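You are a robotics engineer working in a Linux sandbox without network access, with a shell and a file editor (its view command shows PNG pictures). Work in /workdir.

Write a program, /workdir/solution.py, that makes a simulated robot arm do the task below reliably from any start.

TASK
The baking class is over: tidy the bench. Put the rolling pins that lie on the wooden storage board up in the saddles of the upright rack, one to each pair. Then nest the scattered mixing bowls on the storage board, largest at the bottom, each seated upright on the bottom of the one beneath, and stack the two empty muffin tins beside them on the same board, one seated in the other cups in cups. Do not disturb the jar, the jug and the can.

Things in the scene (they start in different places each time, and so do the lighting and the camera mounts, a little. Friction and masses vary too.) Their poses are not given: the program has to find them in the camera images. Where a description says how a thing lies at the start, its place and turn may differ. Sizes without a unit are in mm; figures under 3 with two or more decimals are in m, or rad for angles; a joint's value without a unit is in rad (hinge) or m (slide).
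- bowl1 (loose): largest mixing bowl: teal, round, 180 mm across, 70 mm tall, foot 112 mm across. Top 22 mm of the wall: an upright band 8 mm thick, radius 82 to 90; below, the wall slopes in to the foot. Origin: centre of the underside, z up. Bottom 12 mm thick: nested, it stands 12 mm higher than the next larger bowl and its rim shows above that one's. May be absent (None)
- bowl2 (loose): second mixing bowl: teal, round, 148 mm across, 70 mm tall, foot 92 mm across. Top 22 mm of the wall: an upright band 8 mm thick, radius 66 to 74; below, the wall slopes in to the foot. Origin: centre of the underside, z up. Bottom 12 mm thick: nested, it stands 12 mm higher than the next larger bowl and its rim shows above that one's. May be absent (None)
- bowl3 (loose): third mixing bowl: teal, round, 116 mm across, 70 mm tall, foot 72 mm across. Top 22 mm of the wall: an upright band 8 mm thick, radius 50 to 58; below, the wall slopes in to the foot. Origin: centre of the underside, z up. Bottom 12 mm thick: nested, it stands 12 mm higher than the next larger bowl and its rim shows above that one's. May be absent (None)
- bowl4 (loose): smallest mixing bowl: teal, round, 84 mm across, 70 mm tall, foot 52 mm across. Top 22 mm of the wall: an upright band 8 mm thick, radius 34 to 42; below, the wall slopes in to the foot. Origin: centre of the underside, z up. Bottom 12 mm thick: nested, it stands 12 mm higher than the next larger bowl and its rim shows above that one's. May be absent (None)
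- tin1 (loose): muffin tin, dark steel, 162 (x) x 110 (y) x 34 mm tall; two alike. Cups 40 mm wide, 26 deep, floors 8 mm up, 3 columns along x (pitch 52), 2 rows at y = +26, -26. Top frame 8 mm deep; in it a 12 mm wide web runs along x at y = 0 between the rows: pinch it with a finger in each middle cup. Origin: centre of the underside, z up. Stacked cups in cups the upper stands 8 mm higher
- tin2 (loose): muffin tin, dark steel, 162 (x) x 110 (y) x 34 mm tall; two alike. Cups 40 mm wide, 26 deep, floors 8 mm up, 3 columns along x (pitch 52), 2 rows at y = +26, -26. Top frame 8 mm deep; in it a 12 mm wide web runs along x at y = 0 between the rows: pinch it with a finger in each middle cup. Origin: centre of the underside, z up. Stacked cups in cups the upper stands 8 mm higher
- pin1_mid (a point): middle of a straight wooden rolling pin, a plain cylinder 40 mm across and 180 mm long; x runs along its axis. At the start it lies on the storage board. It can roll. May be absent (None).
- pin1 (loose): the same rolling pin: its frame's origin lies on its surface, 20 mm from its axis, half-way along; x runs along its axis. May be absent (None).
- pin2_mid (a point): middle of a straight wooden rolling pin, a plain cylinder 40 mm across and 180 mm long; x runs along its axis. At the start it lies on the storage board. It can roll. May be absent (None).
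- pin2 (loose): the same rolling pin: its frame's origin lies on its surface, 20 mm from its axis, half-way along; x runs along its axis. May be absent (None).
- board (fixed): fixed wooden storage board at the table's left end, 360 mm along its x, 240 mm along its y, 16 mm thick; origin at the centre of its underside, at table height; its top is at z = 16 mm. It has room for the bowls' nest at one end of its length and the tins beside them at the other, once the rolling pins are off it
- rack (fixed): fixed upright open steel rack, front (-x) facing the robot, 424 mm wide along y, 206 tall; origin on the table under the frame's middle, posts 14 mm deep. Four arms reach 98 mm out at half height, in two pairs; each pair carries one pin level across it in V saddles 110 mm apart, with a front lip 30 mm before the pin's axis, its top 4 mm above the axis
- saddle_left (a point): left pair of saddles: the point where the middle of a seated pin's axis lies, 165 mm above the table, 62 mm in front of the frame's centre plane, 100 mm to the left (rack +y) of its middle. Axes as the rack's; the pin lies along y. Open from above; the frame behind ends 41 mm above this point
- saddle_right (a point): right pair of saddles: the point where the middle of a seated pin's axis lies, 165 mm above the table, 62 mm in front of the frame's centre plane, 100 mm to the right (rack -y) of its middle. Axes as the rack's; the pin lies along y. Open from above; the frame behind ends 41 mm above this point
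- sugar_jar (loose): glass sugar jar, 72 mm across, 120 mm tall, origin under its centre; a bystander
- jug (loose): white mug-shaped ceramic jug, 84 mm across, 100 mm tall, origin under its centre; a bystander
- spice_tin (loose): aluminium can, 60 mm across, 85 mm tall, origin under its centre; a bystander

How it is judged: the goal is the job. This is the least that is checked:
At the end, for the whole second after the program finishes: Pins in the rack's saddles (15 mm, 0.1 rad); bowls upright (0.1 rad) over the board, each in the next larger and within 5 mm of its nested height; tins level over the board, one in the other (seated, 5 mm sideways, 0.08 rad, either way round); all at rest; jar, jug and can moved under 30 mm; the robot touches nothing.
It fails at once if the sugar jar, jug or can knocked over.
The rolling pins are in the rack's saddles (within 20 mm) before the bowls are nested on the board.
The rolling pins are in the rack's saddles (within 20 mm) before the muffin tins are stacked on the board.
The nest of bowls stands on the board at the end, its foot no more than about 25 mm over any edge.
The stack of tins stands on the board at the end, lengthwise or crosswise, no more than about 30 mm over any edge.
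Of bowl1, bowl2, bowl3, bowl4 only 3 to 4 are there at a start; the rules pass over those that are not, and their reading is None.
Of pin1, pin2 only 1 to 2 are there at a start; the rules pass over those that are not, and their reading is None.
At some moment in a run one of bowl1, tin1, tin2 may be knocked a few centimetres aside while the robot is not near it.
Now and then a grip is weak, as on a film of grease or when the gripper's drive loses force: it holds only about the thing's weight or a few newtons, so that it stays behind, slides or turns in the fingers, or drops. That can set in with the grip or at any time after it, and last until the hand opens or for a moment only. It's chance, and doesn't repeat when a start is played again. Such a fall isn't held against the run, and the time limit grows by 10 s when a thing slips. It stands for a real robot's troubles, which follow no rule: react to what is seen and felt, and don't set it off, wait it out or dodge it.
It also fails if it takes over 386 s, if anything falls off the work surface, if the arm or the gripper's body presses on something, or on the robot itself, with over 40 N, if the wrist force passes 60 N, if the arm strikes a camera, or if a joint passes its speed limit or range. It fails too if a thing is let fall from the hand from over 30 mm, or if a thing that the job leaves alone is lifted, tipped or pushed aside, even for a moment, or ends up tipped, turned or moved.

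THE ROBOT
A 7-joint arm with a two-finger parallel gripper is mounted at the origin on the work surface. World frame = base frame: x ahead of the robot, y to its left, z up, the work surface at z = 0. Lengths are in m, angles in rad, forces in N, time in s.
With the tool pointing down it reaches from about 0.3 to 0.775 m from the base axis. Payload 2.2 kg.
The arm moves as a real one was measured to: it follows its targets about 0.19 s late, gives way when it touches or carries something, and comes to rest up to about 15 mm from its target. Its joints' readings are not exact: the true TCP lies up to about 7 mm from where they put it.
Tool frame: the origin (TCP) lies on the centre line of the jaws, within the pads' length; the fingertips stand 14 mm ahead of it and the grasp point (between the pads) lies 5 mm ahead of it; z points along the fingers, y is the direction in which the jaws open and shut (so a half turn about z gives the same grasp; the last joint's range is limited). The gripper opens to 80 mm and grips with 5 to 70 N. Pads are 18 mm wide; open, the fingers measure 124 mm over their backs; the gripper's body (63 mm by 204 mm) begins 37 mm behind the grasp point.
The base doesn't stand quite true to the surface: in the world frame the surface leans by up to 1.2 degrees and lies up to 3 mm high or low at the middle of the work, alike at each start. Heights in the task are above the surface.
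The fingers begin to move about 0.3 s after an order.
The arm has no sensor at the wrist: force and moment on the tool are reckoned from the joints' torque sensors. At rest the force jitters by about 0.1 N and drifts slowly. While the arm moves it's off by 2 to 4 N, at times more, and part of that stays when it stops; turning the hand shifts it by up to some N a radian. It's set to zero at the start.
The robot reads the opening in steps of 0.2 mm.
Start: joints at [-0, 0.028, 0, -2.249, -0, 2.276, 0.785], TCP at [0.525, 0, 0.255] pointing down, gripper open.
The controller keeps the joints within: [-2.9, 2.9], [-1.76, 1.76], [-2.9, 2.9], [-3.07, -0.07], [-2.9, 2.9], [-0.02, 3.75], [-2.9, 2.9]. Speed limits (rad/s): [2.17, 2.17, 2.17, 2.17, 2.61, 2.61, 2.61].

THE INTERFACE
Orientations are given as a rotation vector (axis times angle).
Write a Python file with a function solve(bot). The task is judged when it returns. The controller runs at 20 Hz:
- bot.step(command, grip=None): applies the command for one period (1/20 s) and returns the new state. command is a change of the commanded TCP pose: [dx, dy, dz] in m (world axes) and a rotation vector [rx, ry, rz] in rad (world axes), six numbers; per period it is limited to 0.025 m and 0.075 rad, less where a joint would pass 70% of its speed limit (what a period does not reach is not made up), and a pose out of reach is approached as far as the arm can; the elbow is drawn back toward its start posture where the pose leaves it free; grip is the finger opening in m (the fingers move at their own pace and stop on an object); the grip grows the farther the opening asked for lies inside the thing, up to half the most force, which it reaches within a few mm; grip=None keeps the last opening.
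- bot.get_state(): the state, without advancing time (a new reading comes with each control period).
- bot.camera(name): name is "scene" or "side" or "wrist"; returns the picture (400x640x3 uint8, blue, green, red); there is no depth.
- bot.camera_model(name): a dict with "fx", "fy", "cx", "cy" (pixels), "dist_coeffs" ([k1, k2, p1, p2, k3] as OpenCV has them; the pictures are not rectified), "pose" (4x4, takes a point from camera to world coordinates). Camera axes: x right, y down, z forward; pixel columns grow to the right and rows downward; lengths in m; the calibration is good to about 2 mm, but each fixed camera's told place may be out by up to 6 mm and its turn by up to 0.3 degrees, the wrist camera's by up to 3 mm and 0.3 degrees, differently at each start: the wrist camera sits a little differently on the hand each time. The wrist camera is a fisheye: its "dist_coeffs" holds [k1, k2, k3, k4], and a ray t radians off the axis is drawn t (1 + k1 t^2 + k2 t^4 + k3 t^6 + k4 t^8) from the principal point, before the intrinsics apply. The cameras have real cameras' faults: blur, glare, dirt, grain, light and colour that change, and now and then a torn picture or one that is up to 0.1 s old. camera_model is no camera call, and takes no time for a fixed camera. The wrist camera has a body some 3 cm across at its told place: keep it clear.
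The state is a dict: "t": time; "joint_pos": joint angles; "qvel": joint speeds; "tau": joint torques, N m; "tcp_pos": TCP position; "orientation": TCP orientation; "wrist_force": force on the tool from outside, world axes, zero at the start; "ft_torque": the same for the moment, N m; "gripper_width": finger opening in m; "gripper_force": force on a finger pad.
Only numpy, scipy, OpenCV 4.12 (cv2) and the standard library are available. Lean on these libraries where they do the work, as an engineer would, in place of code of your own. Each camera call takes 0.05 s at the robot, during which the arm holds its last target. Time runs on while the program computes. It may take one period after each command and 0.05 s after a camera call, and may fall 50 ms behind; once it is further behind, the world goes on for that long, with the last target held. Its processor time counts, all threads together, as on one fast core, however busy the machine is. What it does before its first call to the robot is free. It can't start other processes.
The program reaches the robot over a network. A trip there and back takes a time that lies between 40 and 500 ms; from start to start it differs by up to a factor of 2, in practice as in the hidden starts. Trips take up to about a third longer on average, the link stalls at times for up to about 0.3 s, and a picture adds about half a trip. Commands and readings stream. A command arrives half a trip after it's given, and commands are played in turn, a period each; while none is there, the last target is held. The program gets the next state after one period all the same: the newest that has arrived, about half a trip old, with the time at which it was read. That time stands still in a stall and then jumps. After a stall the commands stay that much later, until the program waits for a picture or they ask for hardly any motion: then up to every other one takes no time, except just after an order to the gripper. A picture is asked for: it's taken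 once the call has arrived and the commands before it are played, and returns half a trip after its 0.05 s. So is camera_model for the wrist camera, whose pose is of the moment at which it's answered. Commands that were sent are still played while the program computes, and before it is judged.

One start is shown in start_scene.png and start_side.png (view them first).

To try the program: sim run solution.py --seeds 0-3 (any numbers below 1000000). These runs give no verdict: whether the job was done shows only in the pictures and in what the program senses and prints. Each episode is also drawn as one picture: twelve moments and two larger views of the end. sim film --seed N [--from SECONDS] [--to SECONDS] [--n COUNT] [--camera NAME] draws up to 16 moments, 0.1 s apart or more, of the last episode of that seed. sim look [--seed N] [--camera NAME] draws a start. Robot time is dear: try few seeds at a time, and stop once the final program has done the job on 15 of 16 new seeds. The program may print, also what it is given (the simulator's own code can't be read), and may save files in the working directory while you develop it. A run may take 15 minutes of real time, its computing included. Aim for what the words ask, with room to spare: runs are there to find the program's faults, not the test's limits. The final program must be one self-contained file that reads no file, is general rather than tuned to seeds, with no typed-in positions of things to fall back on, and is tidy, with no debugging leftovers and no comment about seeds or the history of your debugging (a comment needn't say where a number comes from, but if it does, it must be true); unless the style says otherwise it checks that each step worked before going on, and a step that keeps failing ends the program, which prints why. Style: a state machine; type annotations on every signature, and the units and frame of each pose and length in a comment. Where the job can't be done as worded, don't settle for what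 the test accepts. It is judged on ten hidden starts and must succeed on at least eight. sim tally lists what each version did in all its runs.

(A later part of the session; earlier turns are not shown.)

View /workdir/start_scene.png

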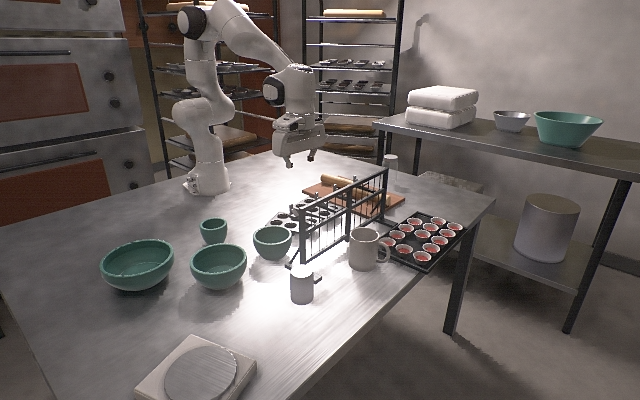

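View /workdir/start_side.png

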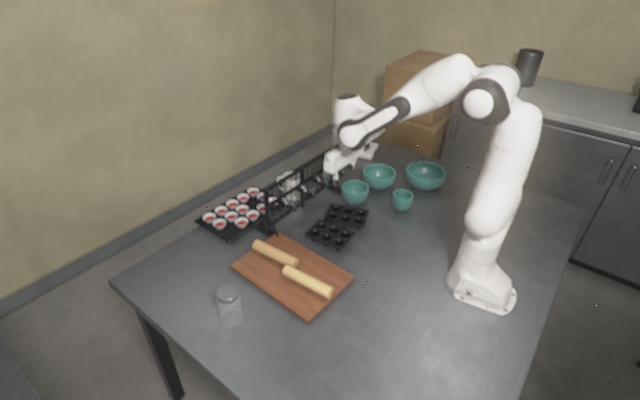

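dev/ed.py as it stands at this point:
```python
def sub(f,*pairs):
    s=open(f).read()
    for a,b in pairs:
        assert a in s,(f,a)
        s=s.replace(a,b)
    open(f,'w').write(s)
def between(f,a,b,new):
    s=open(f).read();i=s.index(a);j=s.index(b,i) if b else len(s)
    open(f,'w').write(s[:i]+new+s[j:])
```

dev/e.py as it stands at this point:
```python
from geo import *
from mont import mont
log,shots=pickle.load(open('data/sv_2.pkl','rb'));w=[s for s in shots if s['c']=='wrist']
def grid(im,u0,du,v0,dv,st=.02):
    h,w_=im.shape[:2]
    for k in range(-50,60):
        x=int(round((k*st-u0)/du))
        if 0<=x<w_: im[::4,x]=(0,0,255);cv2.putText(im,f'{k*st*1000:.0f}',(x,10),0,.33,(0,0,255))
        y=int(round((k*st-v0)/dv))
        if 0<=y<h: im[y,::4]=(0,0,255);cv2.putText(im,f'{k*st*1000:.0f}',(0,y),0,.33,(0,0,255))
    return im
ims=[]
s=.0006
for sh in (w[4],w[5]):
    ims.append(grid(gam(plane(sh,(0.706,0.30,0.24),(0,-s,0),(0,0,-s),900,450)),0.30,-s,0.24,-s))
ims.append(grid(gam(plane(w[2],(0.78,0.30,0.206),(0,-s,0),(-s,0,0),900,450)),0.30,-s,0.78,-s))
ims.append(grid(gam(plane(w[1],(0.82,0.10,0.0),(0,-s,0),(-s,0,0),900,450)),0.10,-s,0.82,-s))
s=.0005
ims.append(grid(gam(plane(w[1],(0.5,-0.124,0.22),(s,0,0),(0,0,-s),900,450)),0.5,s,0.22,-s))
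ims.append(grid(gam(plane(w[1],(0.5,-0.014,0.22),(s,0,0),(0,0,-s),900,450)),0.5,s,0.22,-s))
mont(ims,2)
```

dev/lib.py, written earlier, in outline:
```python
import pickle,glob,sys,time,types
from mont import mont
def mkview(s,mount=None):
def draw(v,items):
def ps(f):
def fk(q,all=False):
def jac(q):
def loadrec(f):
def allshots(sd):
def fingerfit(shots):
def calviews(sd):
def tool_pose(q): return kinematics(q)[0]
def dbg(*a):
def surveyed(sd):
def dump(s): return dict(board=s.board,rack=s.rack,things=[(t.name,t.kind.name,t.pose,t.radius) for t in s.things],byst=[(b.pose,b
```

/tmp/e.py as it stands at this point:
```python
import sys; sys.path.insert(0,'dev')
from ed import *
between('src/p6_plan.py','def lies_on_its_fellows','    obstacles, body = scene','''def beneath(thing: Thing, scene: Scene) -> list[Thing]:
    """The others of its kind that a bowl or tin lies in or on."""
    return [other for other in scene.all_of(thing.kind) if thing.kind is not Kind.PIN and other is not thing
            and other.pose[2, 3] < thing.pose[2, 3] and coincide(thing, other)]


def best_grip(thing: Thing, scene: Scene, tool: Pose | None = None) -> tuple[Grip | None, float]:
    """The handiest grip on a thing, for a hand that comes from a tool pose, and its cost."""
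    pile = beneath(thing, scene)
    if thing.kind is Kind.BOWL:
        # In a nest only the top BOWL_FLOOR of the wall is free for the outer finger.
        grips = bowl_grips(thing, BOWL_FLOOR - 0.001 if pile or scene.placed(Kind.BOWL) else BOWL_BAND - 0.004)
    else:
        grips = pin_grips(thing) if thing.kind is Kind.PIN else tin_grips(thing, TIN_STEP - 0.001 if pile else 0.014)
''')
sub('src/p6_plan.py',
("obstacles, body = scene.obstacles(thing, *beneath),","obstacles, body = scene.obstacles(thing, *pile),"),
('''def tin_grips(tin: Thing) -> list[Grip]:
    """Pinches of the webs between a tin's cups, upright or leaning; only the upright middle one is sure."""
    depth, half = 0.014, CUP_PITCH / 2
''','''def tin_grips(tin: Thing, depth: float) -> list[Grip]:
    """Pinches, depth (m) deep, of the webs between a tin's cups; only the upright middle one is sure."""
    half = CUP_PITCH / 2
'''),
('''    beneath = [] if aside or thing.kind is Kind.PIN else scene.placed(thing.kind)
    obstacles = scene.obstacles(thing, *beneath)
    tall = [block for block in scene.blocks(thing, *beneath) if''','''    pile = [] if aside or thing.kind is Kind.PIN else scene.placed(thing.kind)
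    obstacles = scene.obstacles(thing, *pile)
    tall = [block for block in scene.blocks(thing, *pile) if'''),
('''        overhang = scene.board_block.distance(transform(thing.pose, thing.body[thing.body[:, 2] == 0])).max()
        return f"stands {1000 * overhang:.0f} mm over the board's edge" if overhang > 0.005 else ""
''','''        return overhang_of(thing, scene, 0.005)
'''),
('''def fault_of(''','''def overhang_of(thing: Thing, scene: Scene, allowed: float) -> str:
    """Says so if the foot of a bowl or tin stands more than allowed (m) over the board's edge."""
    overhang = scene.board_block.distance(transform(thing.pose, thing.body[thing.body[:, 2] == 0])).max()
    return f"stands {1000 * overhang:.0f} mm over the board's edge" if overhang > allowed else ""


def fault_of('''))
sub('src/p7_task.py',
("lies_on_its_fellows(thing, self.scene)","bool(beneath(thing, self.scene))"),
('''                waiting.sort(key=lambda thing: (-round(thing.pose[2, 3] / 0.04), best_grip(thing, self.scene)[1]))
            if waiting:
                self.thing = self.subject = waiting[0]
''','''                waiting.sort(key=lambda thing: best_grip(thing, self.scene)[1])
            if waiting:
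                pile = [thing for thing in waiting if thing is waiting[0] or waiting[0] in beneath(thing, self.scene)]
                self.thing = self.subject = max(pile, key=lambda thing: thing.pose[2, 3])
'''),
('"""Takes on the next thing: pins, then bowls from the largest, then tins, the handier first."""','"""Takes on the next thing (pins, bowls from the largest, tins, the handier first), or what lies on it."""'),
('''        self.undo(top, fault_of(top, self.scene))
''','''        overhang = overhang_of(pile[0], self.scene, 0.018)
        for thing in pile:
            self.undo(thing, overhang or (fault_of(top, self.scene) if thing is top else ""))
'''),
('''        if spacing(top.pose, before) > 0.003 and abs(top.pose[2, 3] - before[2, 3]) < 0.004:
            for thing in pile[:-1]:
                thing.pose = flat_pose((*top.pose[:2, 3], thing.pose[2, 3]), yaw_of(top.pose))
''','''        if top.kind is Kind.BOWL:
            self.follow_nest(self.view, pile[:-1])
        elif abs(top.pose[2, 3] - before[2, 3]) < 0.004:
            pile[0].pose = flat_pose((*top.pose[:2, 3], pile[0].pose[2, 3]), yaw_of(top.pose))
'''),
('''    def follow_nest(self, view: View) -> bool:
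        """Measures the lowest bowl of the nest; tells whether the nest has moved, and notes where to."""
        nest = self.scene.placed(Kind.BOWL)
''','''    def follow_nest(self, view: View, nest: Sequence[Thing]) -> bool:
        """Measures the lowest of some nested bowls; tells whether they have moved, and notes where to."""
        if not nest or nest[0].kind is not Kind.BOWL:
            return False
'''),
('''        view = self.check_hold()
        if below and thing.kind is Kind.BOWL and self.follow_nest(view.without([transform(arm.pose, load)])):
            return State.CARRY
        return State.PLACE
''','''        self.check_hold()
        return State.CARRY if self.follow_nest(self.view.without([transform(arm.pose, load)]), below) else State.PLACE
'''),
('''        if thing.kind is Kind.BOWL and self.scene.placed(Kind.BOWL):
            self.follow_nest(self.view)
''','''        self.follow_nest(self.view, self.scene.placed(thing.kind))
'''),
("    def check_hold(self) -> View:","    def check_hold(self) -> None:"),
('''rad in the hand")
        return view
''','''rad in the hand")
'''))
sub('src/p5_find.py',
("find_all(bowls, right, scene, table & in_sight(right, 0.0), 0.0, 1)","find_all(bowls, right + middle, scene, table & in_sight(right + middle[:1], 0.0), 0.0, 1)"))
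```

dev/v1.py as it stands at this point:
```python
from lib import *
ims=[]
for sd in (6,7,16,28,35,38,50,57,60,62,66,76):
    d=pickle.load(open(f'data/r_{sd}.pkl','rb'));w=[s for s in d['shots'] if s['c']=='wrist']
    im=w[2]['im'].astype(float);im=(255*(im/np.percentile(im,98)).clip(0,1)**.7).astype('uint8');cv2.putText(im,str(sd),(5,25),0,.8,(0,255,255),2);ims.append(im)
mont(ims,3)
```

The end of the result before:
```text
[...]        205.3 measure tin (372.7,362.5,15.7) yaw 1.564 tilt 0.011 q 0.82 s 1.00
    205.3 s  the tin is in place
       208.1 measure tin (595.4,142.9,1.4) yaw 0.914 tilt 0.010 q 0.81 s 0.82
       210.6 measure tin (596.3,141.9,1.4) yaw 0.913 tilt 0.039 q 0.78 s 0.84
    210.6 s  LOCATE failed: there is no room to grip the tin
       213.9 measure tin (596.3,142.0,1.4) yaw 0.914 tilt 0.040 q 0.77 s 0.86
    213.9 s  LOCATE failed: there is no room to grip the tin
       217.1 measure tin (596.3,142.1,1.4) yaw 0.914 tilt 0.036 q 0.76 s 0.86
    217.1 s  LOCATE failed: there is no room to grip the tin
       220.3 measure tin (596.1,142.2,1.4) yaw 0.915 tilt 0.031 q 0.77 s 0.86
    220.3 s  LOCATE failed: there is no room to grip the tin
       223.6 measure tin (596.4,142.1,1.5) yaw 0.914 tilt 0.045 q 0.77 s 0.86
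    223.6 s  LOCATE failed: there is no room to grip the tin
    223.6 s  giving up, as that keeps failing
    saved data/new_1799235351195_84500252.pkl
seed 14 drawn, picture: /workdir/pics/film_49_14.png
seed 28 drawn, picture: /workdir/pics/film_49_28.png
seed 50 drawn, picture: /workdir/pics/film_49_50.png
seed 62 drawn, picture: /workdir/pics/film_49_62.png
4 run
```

```bash
cd /workdir && export OMP_NUM_THREADS=1 OPENBLAS_NUM_THREADS=1; cat > /tmp/e.py <<'E'
import sys; sys.path.insert(0,'dev')
from ed import *
between('src/p6_plan.py','def tin_grips','def beneath','''def tin_grips(tin: Thing, depth: float) -> list[Grip]:
    """Pinches, depth (m) deep, of a tin's frame, upright or leaning; only the upright middle one is sure."""
    half, web, diagonal = CUP_PITCH / 2, CUP_PITCH - 2 * CUP_RADIUS, np.sqrt(2) * CUP_PITCH - 2 * CUP_RADIUS
    edge = TIN_HALF[1] - half - CUP_RADIUS
    pinches = [(0.0, 0.0, 0.0, web, 0.0)]  # x, y (m, own frame), yaw (rad), thickness (m), cost
    for i in (-1, 1):
        pinches.append((i * CUP_PITCH, 0.0, 0.0, web, 3.0))
        for j in (-1, 1):
            pinches += [(i * half, j * half, np.pi / 2, web, 3.0), (i * half, 0.0, j * np.pi / 4, diagonal, 3.3),
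                        (i * CUP_PITCH, j * (TIN_HALF[1] - edge / 2), 0.0, edge, 5.0),
                        (i * (TIN_HALF[0] - edge / 2), j * half, np.pi / 2, edge, 5.0)]
    return [Grip(tin.pose @ hand_pose((x, y, TIN_HEIGHT - 0.004), yaw + flip, pitch)
                 @ make_pose((0, 0, depth - 0.004 - FINGERTIP)), thickness + 0.023, thickness, depth,
                 max(cost, 2.5 * (pitch != 0)) + 3 * abs(pitch), cost == pitch == 0)
            for (x, y, yaw, thickness, cost), flip, pitch in itertools.product(
                pinches, (0.0, np.pi), (0.0, -0.25, 0.25, -0.45, 0.45))]


''')
E
python3 /tmp/e.py; cat > dev/g3.py <<'E'
from lib import *
rng=np.random.default_rng(0)
def trial(kind,R,n,xr,yr):
  res=[]
  while len(res)<n:
    rack=flat_pose((rng.uniform(.66,.72),rng.uniform(0,.08),0),rng.uniform(-.05,.05))
    pins=[Thing('p',Kind.PIN,rack@flat_pose(s,np.pi/2),done=True) for s in SADDLES]
    x,y,yaw=rng.uniform(*xr),rng.uniform(*yr),rng.uniform(0,np.pi)
    th=Thing('t',kind,rack@flat_pose((x,y,0),yaw),R);s=Scene(flat_pose((.49,.37,0)),rack,pins+[th])
    b=transform(th.pose,th.body);B=s.blocks(th)
    if min(k.distance(b).min() for k in [B[0],B[1]])<0.002 or min(k.distance(b[b[:,2]<.01]).min() for k in B[6:8])<0 : continue
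    g,c=best_grip(th,s)
    if g is None: print('  none',kind.name,R,round(x,3),round(y,3),round(yaw,2),rack[:2,3]);res.append(-1);continue
    res.append(hand_room(g.tool,HAND+fingers(g.opening),s.obstacles(th))*1e3)
  print(kind.name,R,np.sort(res).round()[:14])
trial(Kind.TIN,0,70,(-.13,-.06),(-.15,.17))
trial(Kind.BOWL,.09,25,(-.14,-.03),(-.33,-.1))
trial(Kind.BOWL,.074,20,(-.14,-.03),(-.33,-.1))
trial(Kind.BOWL,.058,20,(-.13,-.085),(-.27,-.05))
trial(Kind.BOWL,.042,30,(-.11,-.07),(-.27,-.05))
E
python3 dev/g3.py; grep -h "seed\|180 mm (5\|148 mm (5[5-7]\|place 148\|lined 148\|moved" data/f6.log | cut -c1-150 | head -60
```

```text
TIN 0 [ 7.  8.  9. 11. 12. 13. 14. 14. 16. 16. 18. 18. 18. 18.]
BOWL 0.09 [ 6. 11. 11. 18. 20. 23. 24. 28. 30. 31. 31. 31. 33. 33.]
BOWL 0.074 [12. 16. 19. 21. 21. 22. 28. 29. 30. 34. 38. 41. 41. 44.]
  none BOWL 0.058 -0.087 -0.065 1.33 [0.6603 0.0609]
BOWL 0.058 [-1. 10. 10. 12. 14. 19. 20. 21. 21. 21. 22. 23. 23. 23.]
  none BOWL 0.042 -0.078 -0.106 0.93 [0.6965 0.0423]
  none BOWL 0.042 -0.072 -0.085 1.39 [0.7185 0.0603]
BOWL 0.042 [-1. -1. -1. -1.  1.  2.  6.  7.  8.  8.  8. 10. 10. 11.]
seed 14: ran (230.84 s, 12.07 s of it while the program computed)
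       88.2 hold 180 mm (569.2,350.7,39.6) yaw 0.518 tilt 0.034 q 0.78 s 0.10 [0.4 -1.0 0.9 1.3 -11.2 -7.7]
       96.0 measure 180 mm (567.5,358.9,16.6) yaw -0.000 tilt 0.015 q 0.92 s 0.99
       108.4 place 148 mm [507.1 393.7 102.2 -0.0 -0.0 1047.2 0.0]
       114.4 hold 148 mm (578.6,365.2,101.8) yaw -0.007 tilt 0.179 q 0.44 s 0.16 [1.0 0.2 -0.0 -1.5 195.0 -0.5]
       114.4 nest 180 mm (568.2,359.3,16.2) yaw 0.000 tilt 0.000 q 0.85 s 0.40
       117.7 lined 148 mm [0.1 1.0 13.5 -0.9 -1.1 0.9]
       122.9 measure 148 mm (564.0,355.3,30.0) yaw -0.000 tilt 0.013 q 0.94 s 1.00
       122.9 nest 180 mm (565.0,353.5,16.7) yaw -0.000 tilt 0.001 q 0.84 s 1.00
    122.9 s  the nest has moved by 6 mm
       150.2 nest 180 mm (565.5,353.2,16.5) yaw 0.000 tilt 0.001 q 0.81 s 0.62
       157.7 nest 180 mm (565.0,353.5,16.7) yaw -0.000 tilt 0.000 q 0.85 s 1.00
       226.4 nest 180 mm (564.6,353.4,16.9) yaw -0.000 tilt 0.001 q 0.86 s 1.00
seed 28: ran (260.8 s, 11.63 s of it while the program computed)
       14.1 found 180 mm (578.1,-369.7,0.3) yaw 0.000 tilt 0.000 q 0.80 s 2.70
       93.7 measure 180 mm (577.7,-367.8,0.2) yaw -0.000 tilt 0.004 q 0.75 s 1.00
       103.0 hold 180 mm (579.7,-369.9,10.6) yaw -0.001 tilt 0.010 q 0.15 s 0.10 [0.1 -0.1 0.1 -1.0 -0.2 -1.0]
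       110.0 hold 180 mm (565.0,441.8,89.7) yaw 0.511 tilt 0.025 q 0.15 s 0.10 [-0.1 0.0 -0.1 -0.6 1.5 2.4]
       119.0 measure 180 mm (566.7,465.4,16.8) yaw 0.000 tilt 0.017 q 0.83 s 0.98
       132.2 place 148 mm [496.1 465.8 101.6 0.0 -0.0 1570.8 0.0]
       138.9 hold 148 mm (566.0,457.6,96.9) yaw 1.035 tilt 0.022 q 0.22 s 0.17 [0.0 -0.2 0.2 -1.4 2.2 -0.5]
       138.9 nest 180 mm (565.5,466.2,16.1) yaw -0.000 tilt 0.000 q 0.76 s 0.40
       141.9 lined 148 mm [-0.0 -0.0 14.2 -2.1 0.1 -0.2]
       147.5 measure 148 mm (566.2,475.8,28.7) yaw 0.000 tilt 0.021 q 0.77 s 1.00
       147.5 nest 180 mm (565.5,470.6,16.9) yaw 0.000 tilt 0.001 q 0.82 s 1.00
    147.5 s  the nest has moved by 5 mm
       165.7 nest 180 mm (564.9,471.0,16.4) yaw 0.000 tilt 0.000 q 0.75 s 0.51
       174.3 nest 180 mm (565.1,470.8,16.8) yaw -0.000 tilt 0.001 q 0.77 s 1.00
       193.9 nest 180 mm (564.5,469.7,16.3) yaw 0.000 tilt 0.000 q 0.68 s 0.66
       201.9 nest 180 mm (564.1,470.5,16.6) yaw 0.000 tilt 0.001 q 0.75 s 1.00
       256.2 nest 180 mm (565.9,470.7,16.7) yaw 0.000 tilt 0.001 q 0.81 s 1.00
seed 50: ran (247.27 s, 10.0 s of it while the program computed)
       88.2 hold 180 mm (553.5,345.8,44.3) yaw 0.522 tilt 0.017 q 0.51 s 0.09 [0.1 -0.3 0.2 -2.9 0.2 -1.7]
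       96.4 measure 180 mm (551.9,356.0,16.5) yaw 0.000 tilt 0.002 q 0.84 s 1.00
       108.7 place 148 mm [516.7 416.7 102.1 -0.0 -0.0 523.6 0.0]
       115.1 hold 148 mm (552.4,349.9,99.6) yaw -0.006 tilt 0.015 q 0.58 s 0.14 [-0.2 -0.1 0.2 0.4 -2.6 2.4]
       115.1 nest 180 mm (551.6,356.0,16.0) yaw 0.000 tilt 0.000 q 0.80 s 0.38
       118.2 lined 148 mm [-0.8 0.0 13.4 -4.3 1.9 2.6]
       123.3 measure 148 mm (556.3,362.5,29.1) yaw -0.000 tilt 0.005 q 0.84 s 1.00
       123.3 nest 180 mm (551.9,356.0,16.4) yaw 0.000 tilt 0.000 q 0.84 s 1.00
       138.5 nest 180 mm (551.6,355.8,16.0) yaw -0.000 tilt 0.000 q 0.75 s 0.45
       146.8 nest 180 mm (551.4,356.0,16.5) yaw -0.000 tilt 0.001 q 0.84 s 1.00
       164.5 nest 180 mm (551.2,355.3,16.0) yaw -0.000 tilt 0.000 q 0.74 s 0.61
       172.5 nest 180 mm (550.8,355.7,16.3) yaw -0.000 tilt 0.001 q 0.82 s 1.00
       242.6 nest 180 mm (550.9,355.5,16.2) yaw 0.000 tilt 0.000 q 0.81 s 1.00
seed 62: ran (225.32 s, 11.18 s of it while the program computed)
       92.6 hold 180 mm (590.0,371.1,42.4) yaw 0.261 tilt 0.172 q 0.62 s 0.08 [1.4 0.1 0.5 7.1 178.6 -6.4]
       100.4 measure 180 mm (571.1,362.0,16.9) yaw 0.000 tilt 0.021 q 0.89 s 1.00
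       113.1 place 148 mm [535.4 423.3 101.6 -0.0 -0.0 523.6 0.0]
       119.6 hold 148 mm (571.5,356.0,99.6) yaw -0.005 tilt 0.017 q 0.21 s 0.16 [-0.0 -0.2 0.3 1.4 -5.6 0.7]
       119.6 nest 180 mm (570.7,363.0,16.3) yaw 0.000 tilt 0.000 q 0.79 s 0.38
       122.7 lined 148 mm [-0.8 -0.2 13.3 -5.7 1.4 4.8]
       128.0 measure 148 mm (575.3,367.0,29.9) yaw 0.000 tilt 0.003 q 0.81 s 1.00
       128.0 nest 180 mm (570.7,362.1,16.5) yaw 0.000 tilt 0.000 q 0.78 s 1.00
       146.9 nest 180 mm (571.2,362.9,16.2) yaw 0.000 tilt 0.000 q 0.71 s 0.50
       155.9 nest 180 mm (570.8,362.1,16.6) yaw 0.000 tilt 0.000 q 0.80 s 1.00
       172.9 nest 180 mm (571.1,363.0,16.5) yaw -0.000 tilt 0.000 q 0.73 s 0.63
       181.2 nest 180 mm (570.7,362.5,16.6) yaw 0.000 tilt 0.000 q 0.80 s 1.00
seed 14 drawn, picture: /workdir/pics/film_49_14.png
seed 28 drawn, picture: /workdir/pics/film_49_28.png
```

```bash
cd /workdir && export OMP_NUM_THREADS=1 OPENBLAS_NUM_THREADS=1; cat > dev/h1.py <<'E'
from lib import *
def near_shape(R):
    def shape(eye):
        o=ring(R,0.048,count=144);i=ring(R-BOWL_WALL-.0003,BOWL_HEIGHT,count=144)
        return np.vstack([o[o[:,:2]@eye[:2]>R*R],i]) 
    return shape
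def holds():
  for sd in (14,28,50,62,76,7,38,6):
    d=pickle.load(open(f'data/r_{sd}.pkl','rb'));L=Lens(d['models']['wrist'][0]);N=d['extra']['notes']
    for k,n in enumerate(N):
        if n['tag']=='hold' and n['kind']=='BOWL' and n['tool'][2,2]<-.99:
            v=View(d['shots'][n['shot']]['im'],L,n['cam']);v.usable=np.unpackbits(n['usable']).reshape(560,900)
            R=n['radius'];depth=.018 if R==.09 else .011
            held=np.linalg.inv(hand_pose((0,R-.004,.07-depth+.014),0))
            nxt=next(m for m in N[k:] if m['tag']=='measure')
            truth=transform(np.linalg.inv(n['tool']),nxt['pose'][:3,3]) if n['tool'][1,3]>.2 else None
            yield sd,n,v,R,held,truth
if __name__=='__main__':
  ims=[]
  for sd,n,v,R,held,truth in holds():
    pivot=transform(np.linalg.inv(held),(0,0,GRASP_POINT));t=time.process_time()
    fits=[refine([v],near_shape(R),n['tool']@make_pose((0,0,0),(0,0,s))@held,(.0012,.0012,.015,.05),16.,pivot) for s in(0,-.05,.05,-.1,.1)]
    f=max(fits,key=lambda f:f.quality);h=np.linalg.inv(n['tool'])@f.pose
    print(sd,'%.0f'%n['t'],R,'q',np.round([x.quality for x in fits],2),'x',np.round([(np.linalg.inv(n['tool'])@x.pose)[0,3]*1e3 for x in fits],1),'best',((h-held)[:3,3]*1e3).round(1),'seen %.2f'%f.seen)
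    if n['tool'][1,3]>.2 and len(ims)<20:
        im=cv2.resize(draw(v,[(near_shape(R),f.pose)])[50:510,260:840],(464,368),interpolation=cv2.INTER_AREA);cv2.putText(im,f"{sd} {R}",(5,20),0,.7,(0,255,255),2);ims.append(im)
  mont(ims,4)
E
python3 dev/h1.py
```

View /workdir/m.png

```text
14 82 0.09 q [0.64 0.62 0.22 0.24 0.2 ] x [ 0.7  1.7 -4.2  8.6 -9.2] best [ 0.7 -2.1  0.6] seen 0.32
14 88 0.09 q [0.72 0.4  0.24 0.27 0.26] x [ 1.   3.8 -3.7  7.2 -9.8] best [ 1.  -1.6  0.2] seen 0.32
14 108 0.074 q [0.21 0.16 0.61 0.13 0.61] x [-0.6  2.5 -6.4  6.9 -6.6] best [-6.4 -1.8 -0.1] seen 0.39
14 114 0.074 q [0.22 0.23 0.7  0.2  0.7 ] x [-1.1  3.3 -7.7  6.9 -7.8] best [-7.7 -2.3  0.8] seen 0.39
14 146 0.042 q [0.67 0.67 0.67 0.66 0.69] x [-0.6 -0.5 -0.6 -0.4 -0.7] best [-0.7 -1.1  1.2] seen 0.59
14 150 0.042 q [0.61 0.6  0.6  0.59 0.68] x [-0.7 -0.4 -0.7 -0.2 -1. ] best [-1.  -1.3  1.5] seen 0.59
28 103 0.09 q [0.22 0.25 0.16 0.2  0.17] x [ 1.2  4.7 -4.   9.2 -8.4] best [ 4.7 -0.1 -0. ] seen 0.33
28 110 0.09 q [0.15 0.19 0.16 0.2  0.15] x [ 0.1  4.3 -4.9  9.1 -8.5] best [ 9.1 -0.7  0.1] seen 0.32
28 132 0.074 q [0.21 0.21 0.24 0.23 0.19] x [-0.4  4.  -3.1  7.6 -6.4] best [-3.1  0.  -0. ] seen 0.40
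28 139 0.074 q [0.22 0.23 0.17 0.84 0.17] x [-0.   3.4 -3.2  9.7 -6.9] best [ 9.7 -1.6  0.1] seen 0.43
28 160 0.058 q [0.61 0.6  0.63 0.17 0.14] x [-0.6 -0.5 -0.7  5.8 -3.8] best [-0.7 -0.6  0.9] seen 0.63
28 166 0.058 q [0.61 0.6  0.66 0.25 0.15] x [-0.6 -0.5 -0.5  4.3 -4.6] best [-0.5 -0.7  1.2] seen 0.63
28 187 0.042 q [0.53 0.53 0.53 0.52 0.2 ] x [ 0.7  0.6  0.3  0.8 -3.5] best [ 0.6 -0.3 -0.3] seen 0.61
28 194 0.042 q [0.62 0.6  0.59 0.59 0.59] x [0.9 1.1 0.8 1.2 0.7] best [ 0.9 -0.2 -0.6] seen 0.62
50 83 0.09 q [0.44 0.62 0.42 0.37 0.39] x [ 1.3  3.  -4.   8.  -8.4] best [ 3.  -1.9  0.2] seen 0.32
50 88 0.09 q [0.68 0.66 0.33 0.36 0.43] x [ 2.2  2.3 -4.5  7.5 -9.8] best [ 2.2 -2.1  0.7] seen 0.33
50 109 0.074 q [0.43 0.45 0.51 0.78 0.48] x [-0.3  3.8 -3.9  5.8 -7.2] best [ 5.8 -2.   0.4] seen 0.41
50 115 0.074 q [0.37 0.79 0.39 0.73 0.42] x [ 0.1  5.9 -3.7  6.8 -6.3] best [ 5.9 -2.   0.1] seen 0.41
50 134 0.058 q [0.66 0.64 0.45 0.51 0.44] x [ 0.4  0.6 -1.9  2.4 -5.2] best [ 0.4 -0.6  0.4] seen 0.63
50 138 0.058 q [0.66 0.59 0.35 0.44 0.4 ] x [ 0.2  0.3 -1.8  3.  -5.5] best [ 0.2 -0.9  1.3] seen 0.63
50 159 0.042 q [0.64 0.63 0.46 0.63 0.44] x [ 1.8  1.9 -1.3  2.1 -3.9] best [ 1.8 -1.1  0.7] seen 0.62
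50 164 0.042 q [0.62 0.63 0.38 0.63 0.39] x [ 1.5  1.8  0.2  1.9 -3.3] best [ 1.9 -1.5  0.5] seen 0.62
62 87 0.09 q [0.14 0.1  0.61 0.11 0.62] x [-0.5  4.  -8.9  8.5 -9.2] best [-9.2 -2.   0.4] seen 0.31
62 93 0.09 q [0.26 0.22 0.65 0.27 0.66] x [ 0.1  2.7 -8.5  7.1 -9.2] best [-9.2 -1.9  0.3] seen 0.31
62 113 0.074 q [0.15 0.73 0.13 0.74 0.15] x [ 1.2  7.  -4.5  7.  -7.9] best [ 7.  -1.  -0.4] seen 0.40
62 120 0.074 q [0.17 0.85 0.14 0.85 0.16] x [ 0.9  6.6 -4.2  6.7 -7.5] best [ 6.6 -1.  -0.4] seen 0.41
62 141 0.058 q [0.59 0.59 0.58 0.24 0.61] x [-2.  -1.9 -2.   7.2 -2.1] best [-2.1 -1.   0.9] seen 0.60
62 147 0.058 q [0.52 0.29 0.52 0.27 0.51] x [-2.   1.1 -2.1  6.9 -2.1] best [-2.  -1.   0.5] seen 0.61
62 168 0.042 q [0.48 0.47 0.48 0.46 0.15] x [ 0.4  0.7  0.3  1.1 -3. ] best [ 0.4 -1.5  0.7] seen 0.60
62 173 0.042 q [0.46 0.45 0.46 0.44 0.14] x [ 0.7  0.8  0.7  1.1 -3.5] best [ 0.7 -1.1  0.7] seen 0.61
76 114 0.09 q [0.18 0.14 0.58 0.19 0.58] x [ 0.6  4.  -7.5  8.7 -8.2] best [-8.2 -1.5  0.3] seen 0.31
76 122 0.09 q [0.2  0.23 0.54 0.16 0.57] x [-0.4  3.  -7.9  8.3 -8.9] best [-8.9 -1.6  0.4] seen 0.31
76 141 0.074 q [0.18 0.11 0.12 0.21 0.13] x [-0.5  3.2 -2.2  8.2 -5.9] best [ 8.2 -0.2  0.1] seen 0.41
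76 157 0.074 q [0.81 0.81 0.19 0.21 0.17] x [-0.   0.  -2.   5.5 -7.6] best [-0.  -1.5  0.4] seen 0.40
76 164 0.074 q [0.83 0.84 0.15 0.22 0.18] x [ 0.3  0.3 -2.6  7.2 -8.1] best [ 0.3 -1.5  0.3] seen 0.40
76 184 0.042 q [0.65 0.62 0.65 0.62 0.19] x [ 0.8  1.2  0.7  1.2 -3.2] best [ 0.8 -0.7  1.1] seen 0.61
76 189 0.042 q [0.64 0.64 0.65 0.61 0.17] x [ 0.5  0.6  0.4  0.9 -2.3] best [ 0.4 -0.7  1.3] seen 0.61
7 86 0.09 q [0.16 0.68 0.12 0.43 0.17] x [ 1.   3.1 -4.7  5.7 -8.2] best [ 3.1 -2.3  0.9] seen 0.33
7 93 0.09 q [0.17 0.76 0.1  0.46 0.1 ] x [ 0.8  2.9 -4.1  6.2 -8.1] best [ 2.9 -2.5  1.1] seen 0.33
7 113 0.074 q [0.18 0.8  0.15 0.8  0.13] x [ 0.9  4.2 -3.   4.3 -7.5] best [ 4.2 -0.9 -0.2] seen 0.41
7 119 0.074 q [0.19 0.83 0.14 0.82 0.13] x [ 1.7  4.3 -3.7  4.3 -7.6] best [ 4.3 -1.5  0.7] seen 0.42
7 167 0.042 q [0.51 0.5  0.5  0.51 0.17] x [ 1.1  1.1  1.   1.2 -3.8] best [ 1.2 -1.3  0.1] seen 0.61
7 183 0.042 q [0.56 0.56 0.55 0.55 0.14] x [ 0.3  0.4  0.2  0.6 -3.3] best [ 0.3 -1.2  0.7] seen 0.61
7 189 0.042 q [0.5  0.49 0.49 0.49 0.16] x [ 0.6  0.7  0.5  0.9 -3. ] best [ 0.6 -1.2  0.4] seen 0.61
38 103 0.09 q [0.3  0.77 0.21 0.74 0.22] x [ 1.5  3.6 -4.6  3.9 -8.7] best [ 3.6 -0.5  0.7] seen 0.33
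38 108 0.09 q [0.79 0.78 0.33 0.66 0.32] x [ 3.3  3.4 -5.1  4.7 -9.1] best [ 3.3 -0.3  0.8] seen 0.33
38 132 0.074 q [0.69 0.21 0.7  0.23 0.3 ] x [-2.5  3.9 -2.8  5.2 -5.3] best [-2.8 -1.6  0.2] seen 0.40
38 139 0.074 q [0.68 0.25 0.67 0.2  0.7 ] x [-2.4  4.3 -3.2  5.7 -3.7] best [-3.7 -2.   1.2] seen 0.41
38 160 0.058 q [0.32 0.59 0.25 0.57 0.23] x [ 1.9  4.  -3.   5.  -4.7] best [ 4.  -0.3  0.2] seen 0.63
38 165 0.058 q [0.66 0.65 0.24 0.62 0.21] x [ 3.5  3.5 -3.4  3.7 -4.9] best [ 3.5 -0.8  1.2] seen 0.63
38 217 0.042 q [0.26 0.26 0.24 0.34 0.25] x [ 1.6  2.9 -1.   4.6 -2.7] best [ 4.6  1.2 -1.7] seen 0.62
38 221 0.042 q [0.26 0.29 0.28 0.25 0.24] x [ 1.   3.1 -1.3  3.3 -2.6] best [ 3.1 -0.6  0.4] seen 0.62
6 60 0.09 q [0.62 0.36 0.64 0.29 0.23] x [-1.9  4.6 -2.3  8.3 -8.2] best [-2.3 -2.3  0.6] seen 0.32
6 66 0.09 q [0.66 0.34 0.65 0.23 0.26] x [-1.5  4.2 -2.7  8.1 -8.2] best [-1.5 -1.5 -0.1] seen 0.31
6 86 0.074 q [0.74 0.74 0.31 0.33 0.3 ] x [ 1.6  1.7 -2.4  4.3 -7.8] best [ 1.6 -2.   0.1] seen 0.39
6 93 0.074 q [0.79 0.79 0.26 0.4  0.25] x [ 1.1  1.1 -3.1  4.5 -7.8] best [ 1.1 -2.3  0.5] seen 0.39
6 114 0.058 q [0.53 0.54 0.24 0.53 0.23] x [ 2.5  2.4 -3.3  2.6 -5.3] best [ 2.4 -1.   0.4] seen 0.63
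6 119 0.058 q [0.53 0.53 0.23 0.53 0.24] x [ 2.6  2.6 -2.5  2.6 -5.8] best [ 2.6 -1.   0.7] seen 0.63
6 142 0.042 q [0.56 0.56 0.29 0.49 0.25] x [ 2.   2.  -1.8  3.2 -3.6] best [ 2.  -1.1  0.5] seen 0.62
6 147 0.042 q [0.58 0.58 0.33 0.58 0.36] x [ 1.7  1.7 -2.2  1.8 -4. ] best [ 1.7 -1.3  1. ] seen 0.62
```

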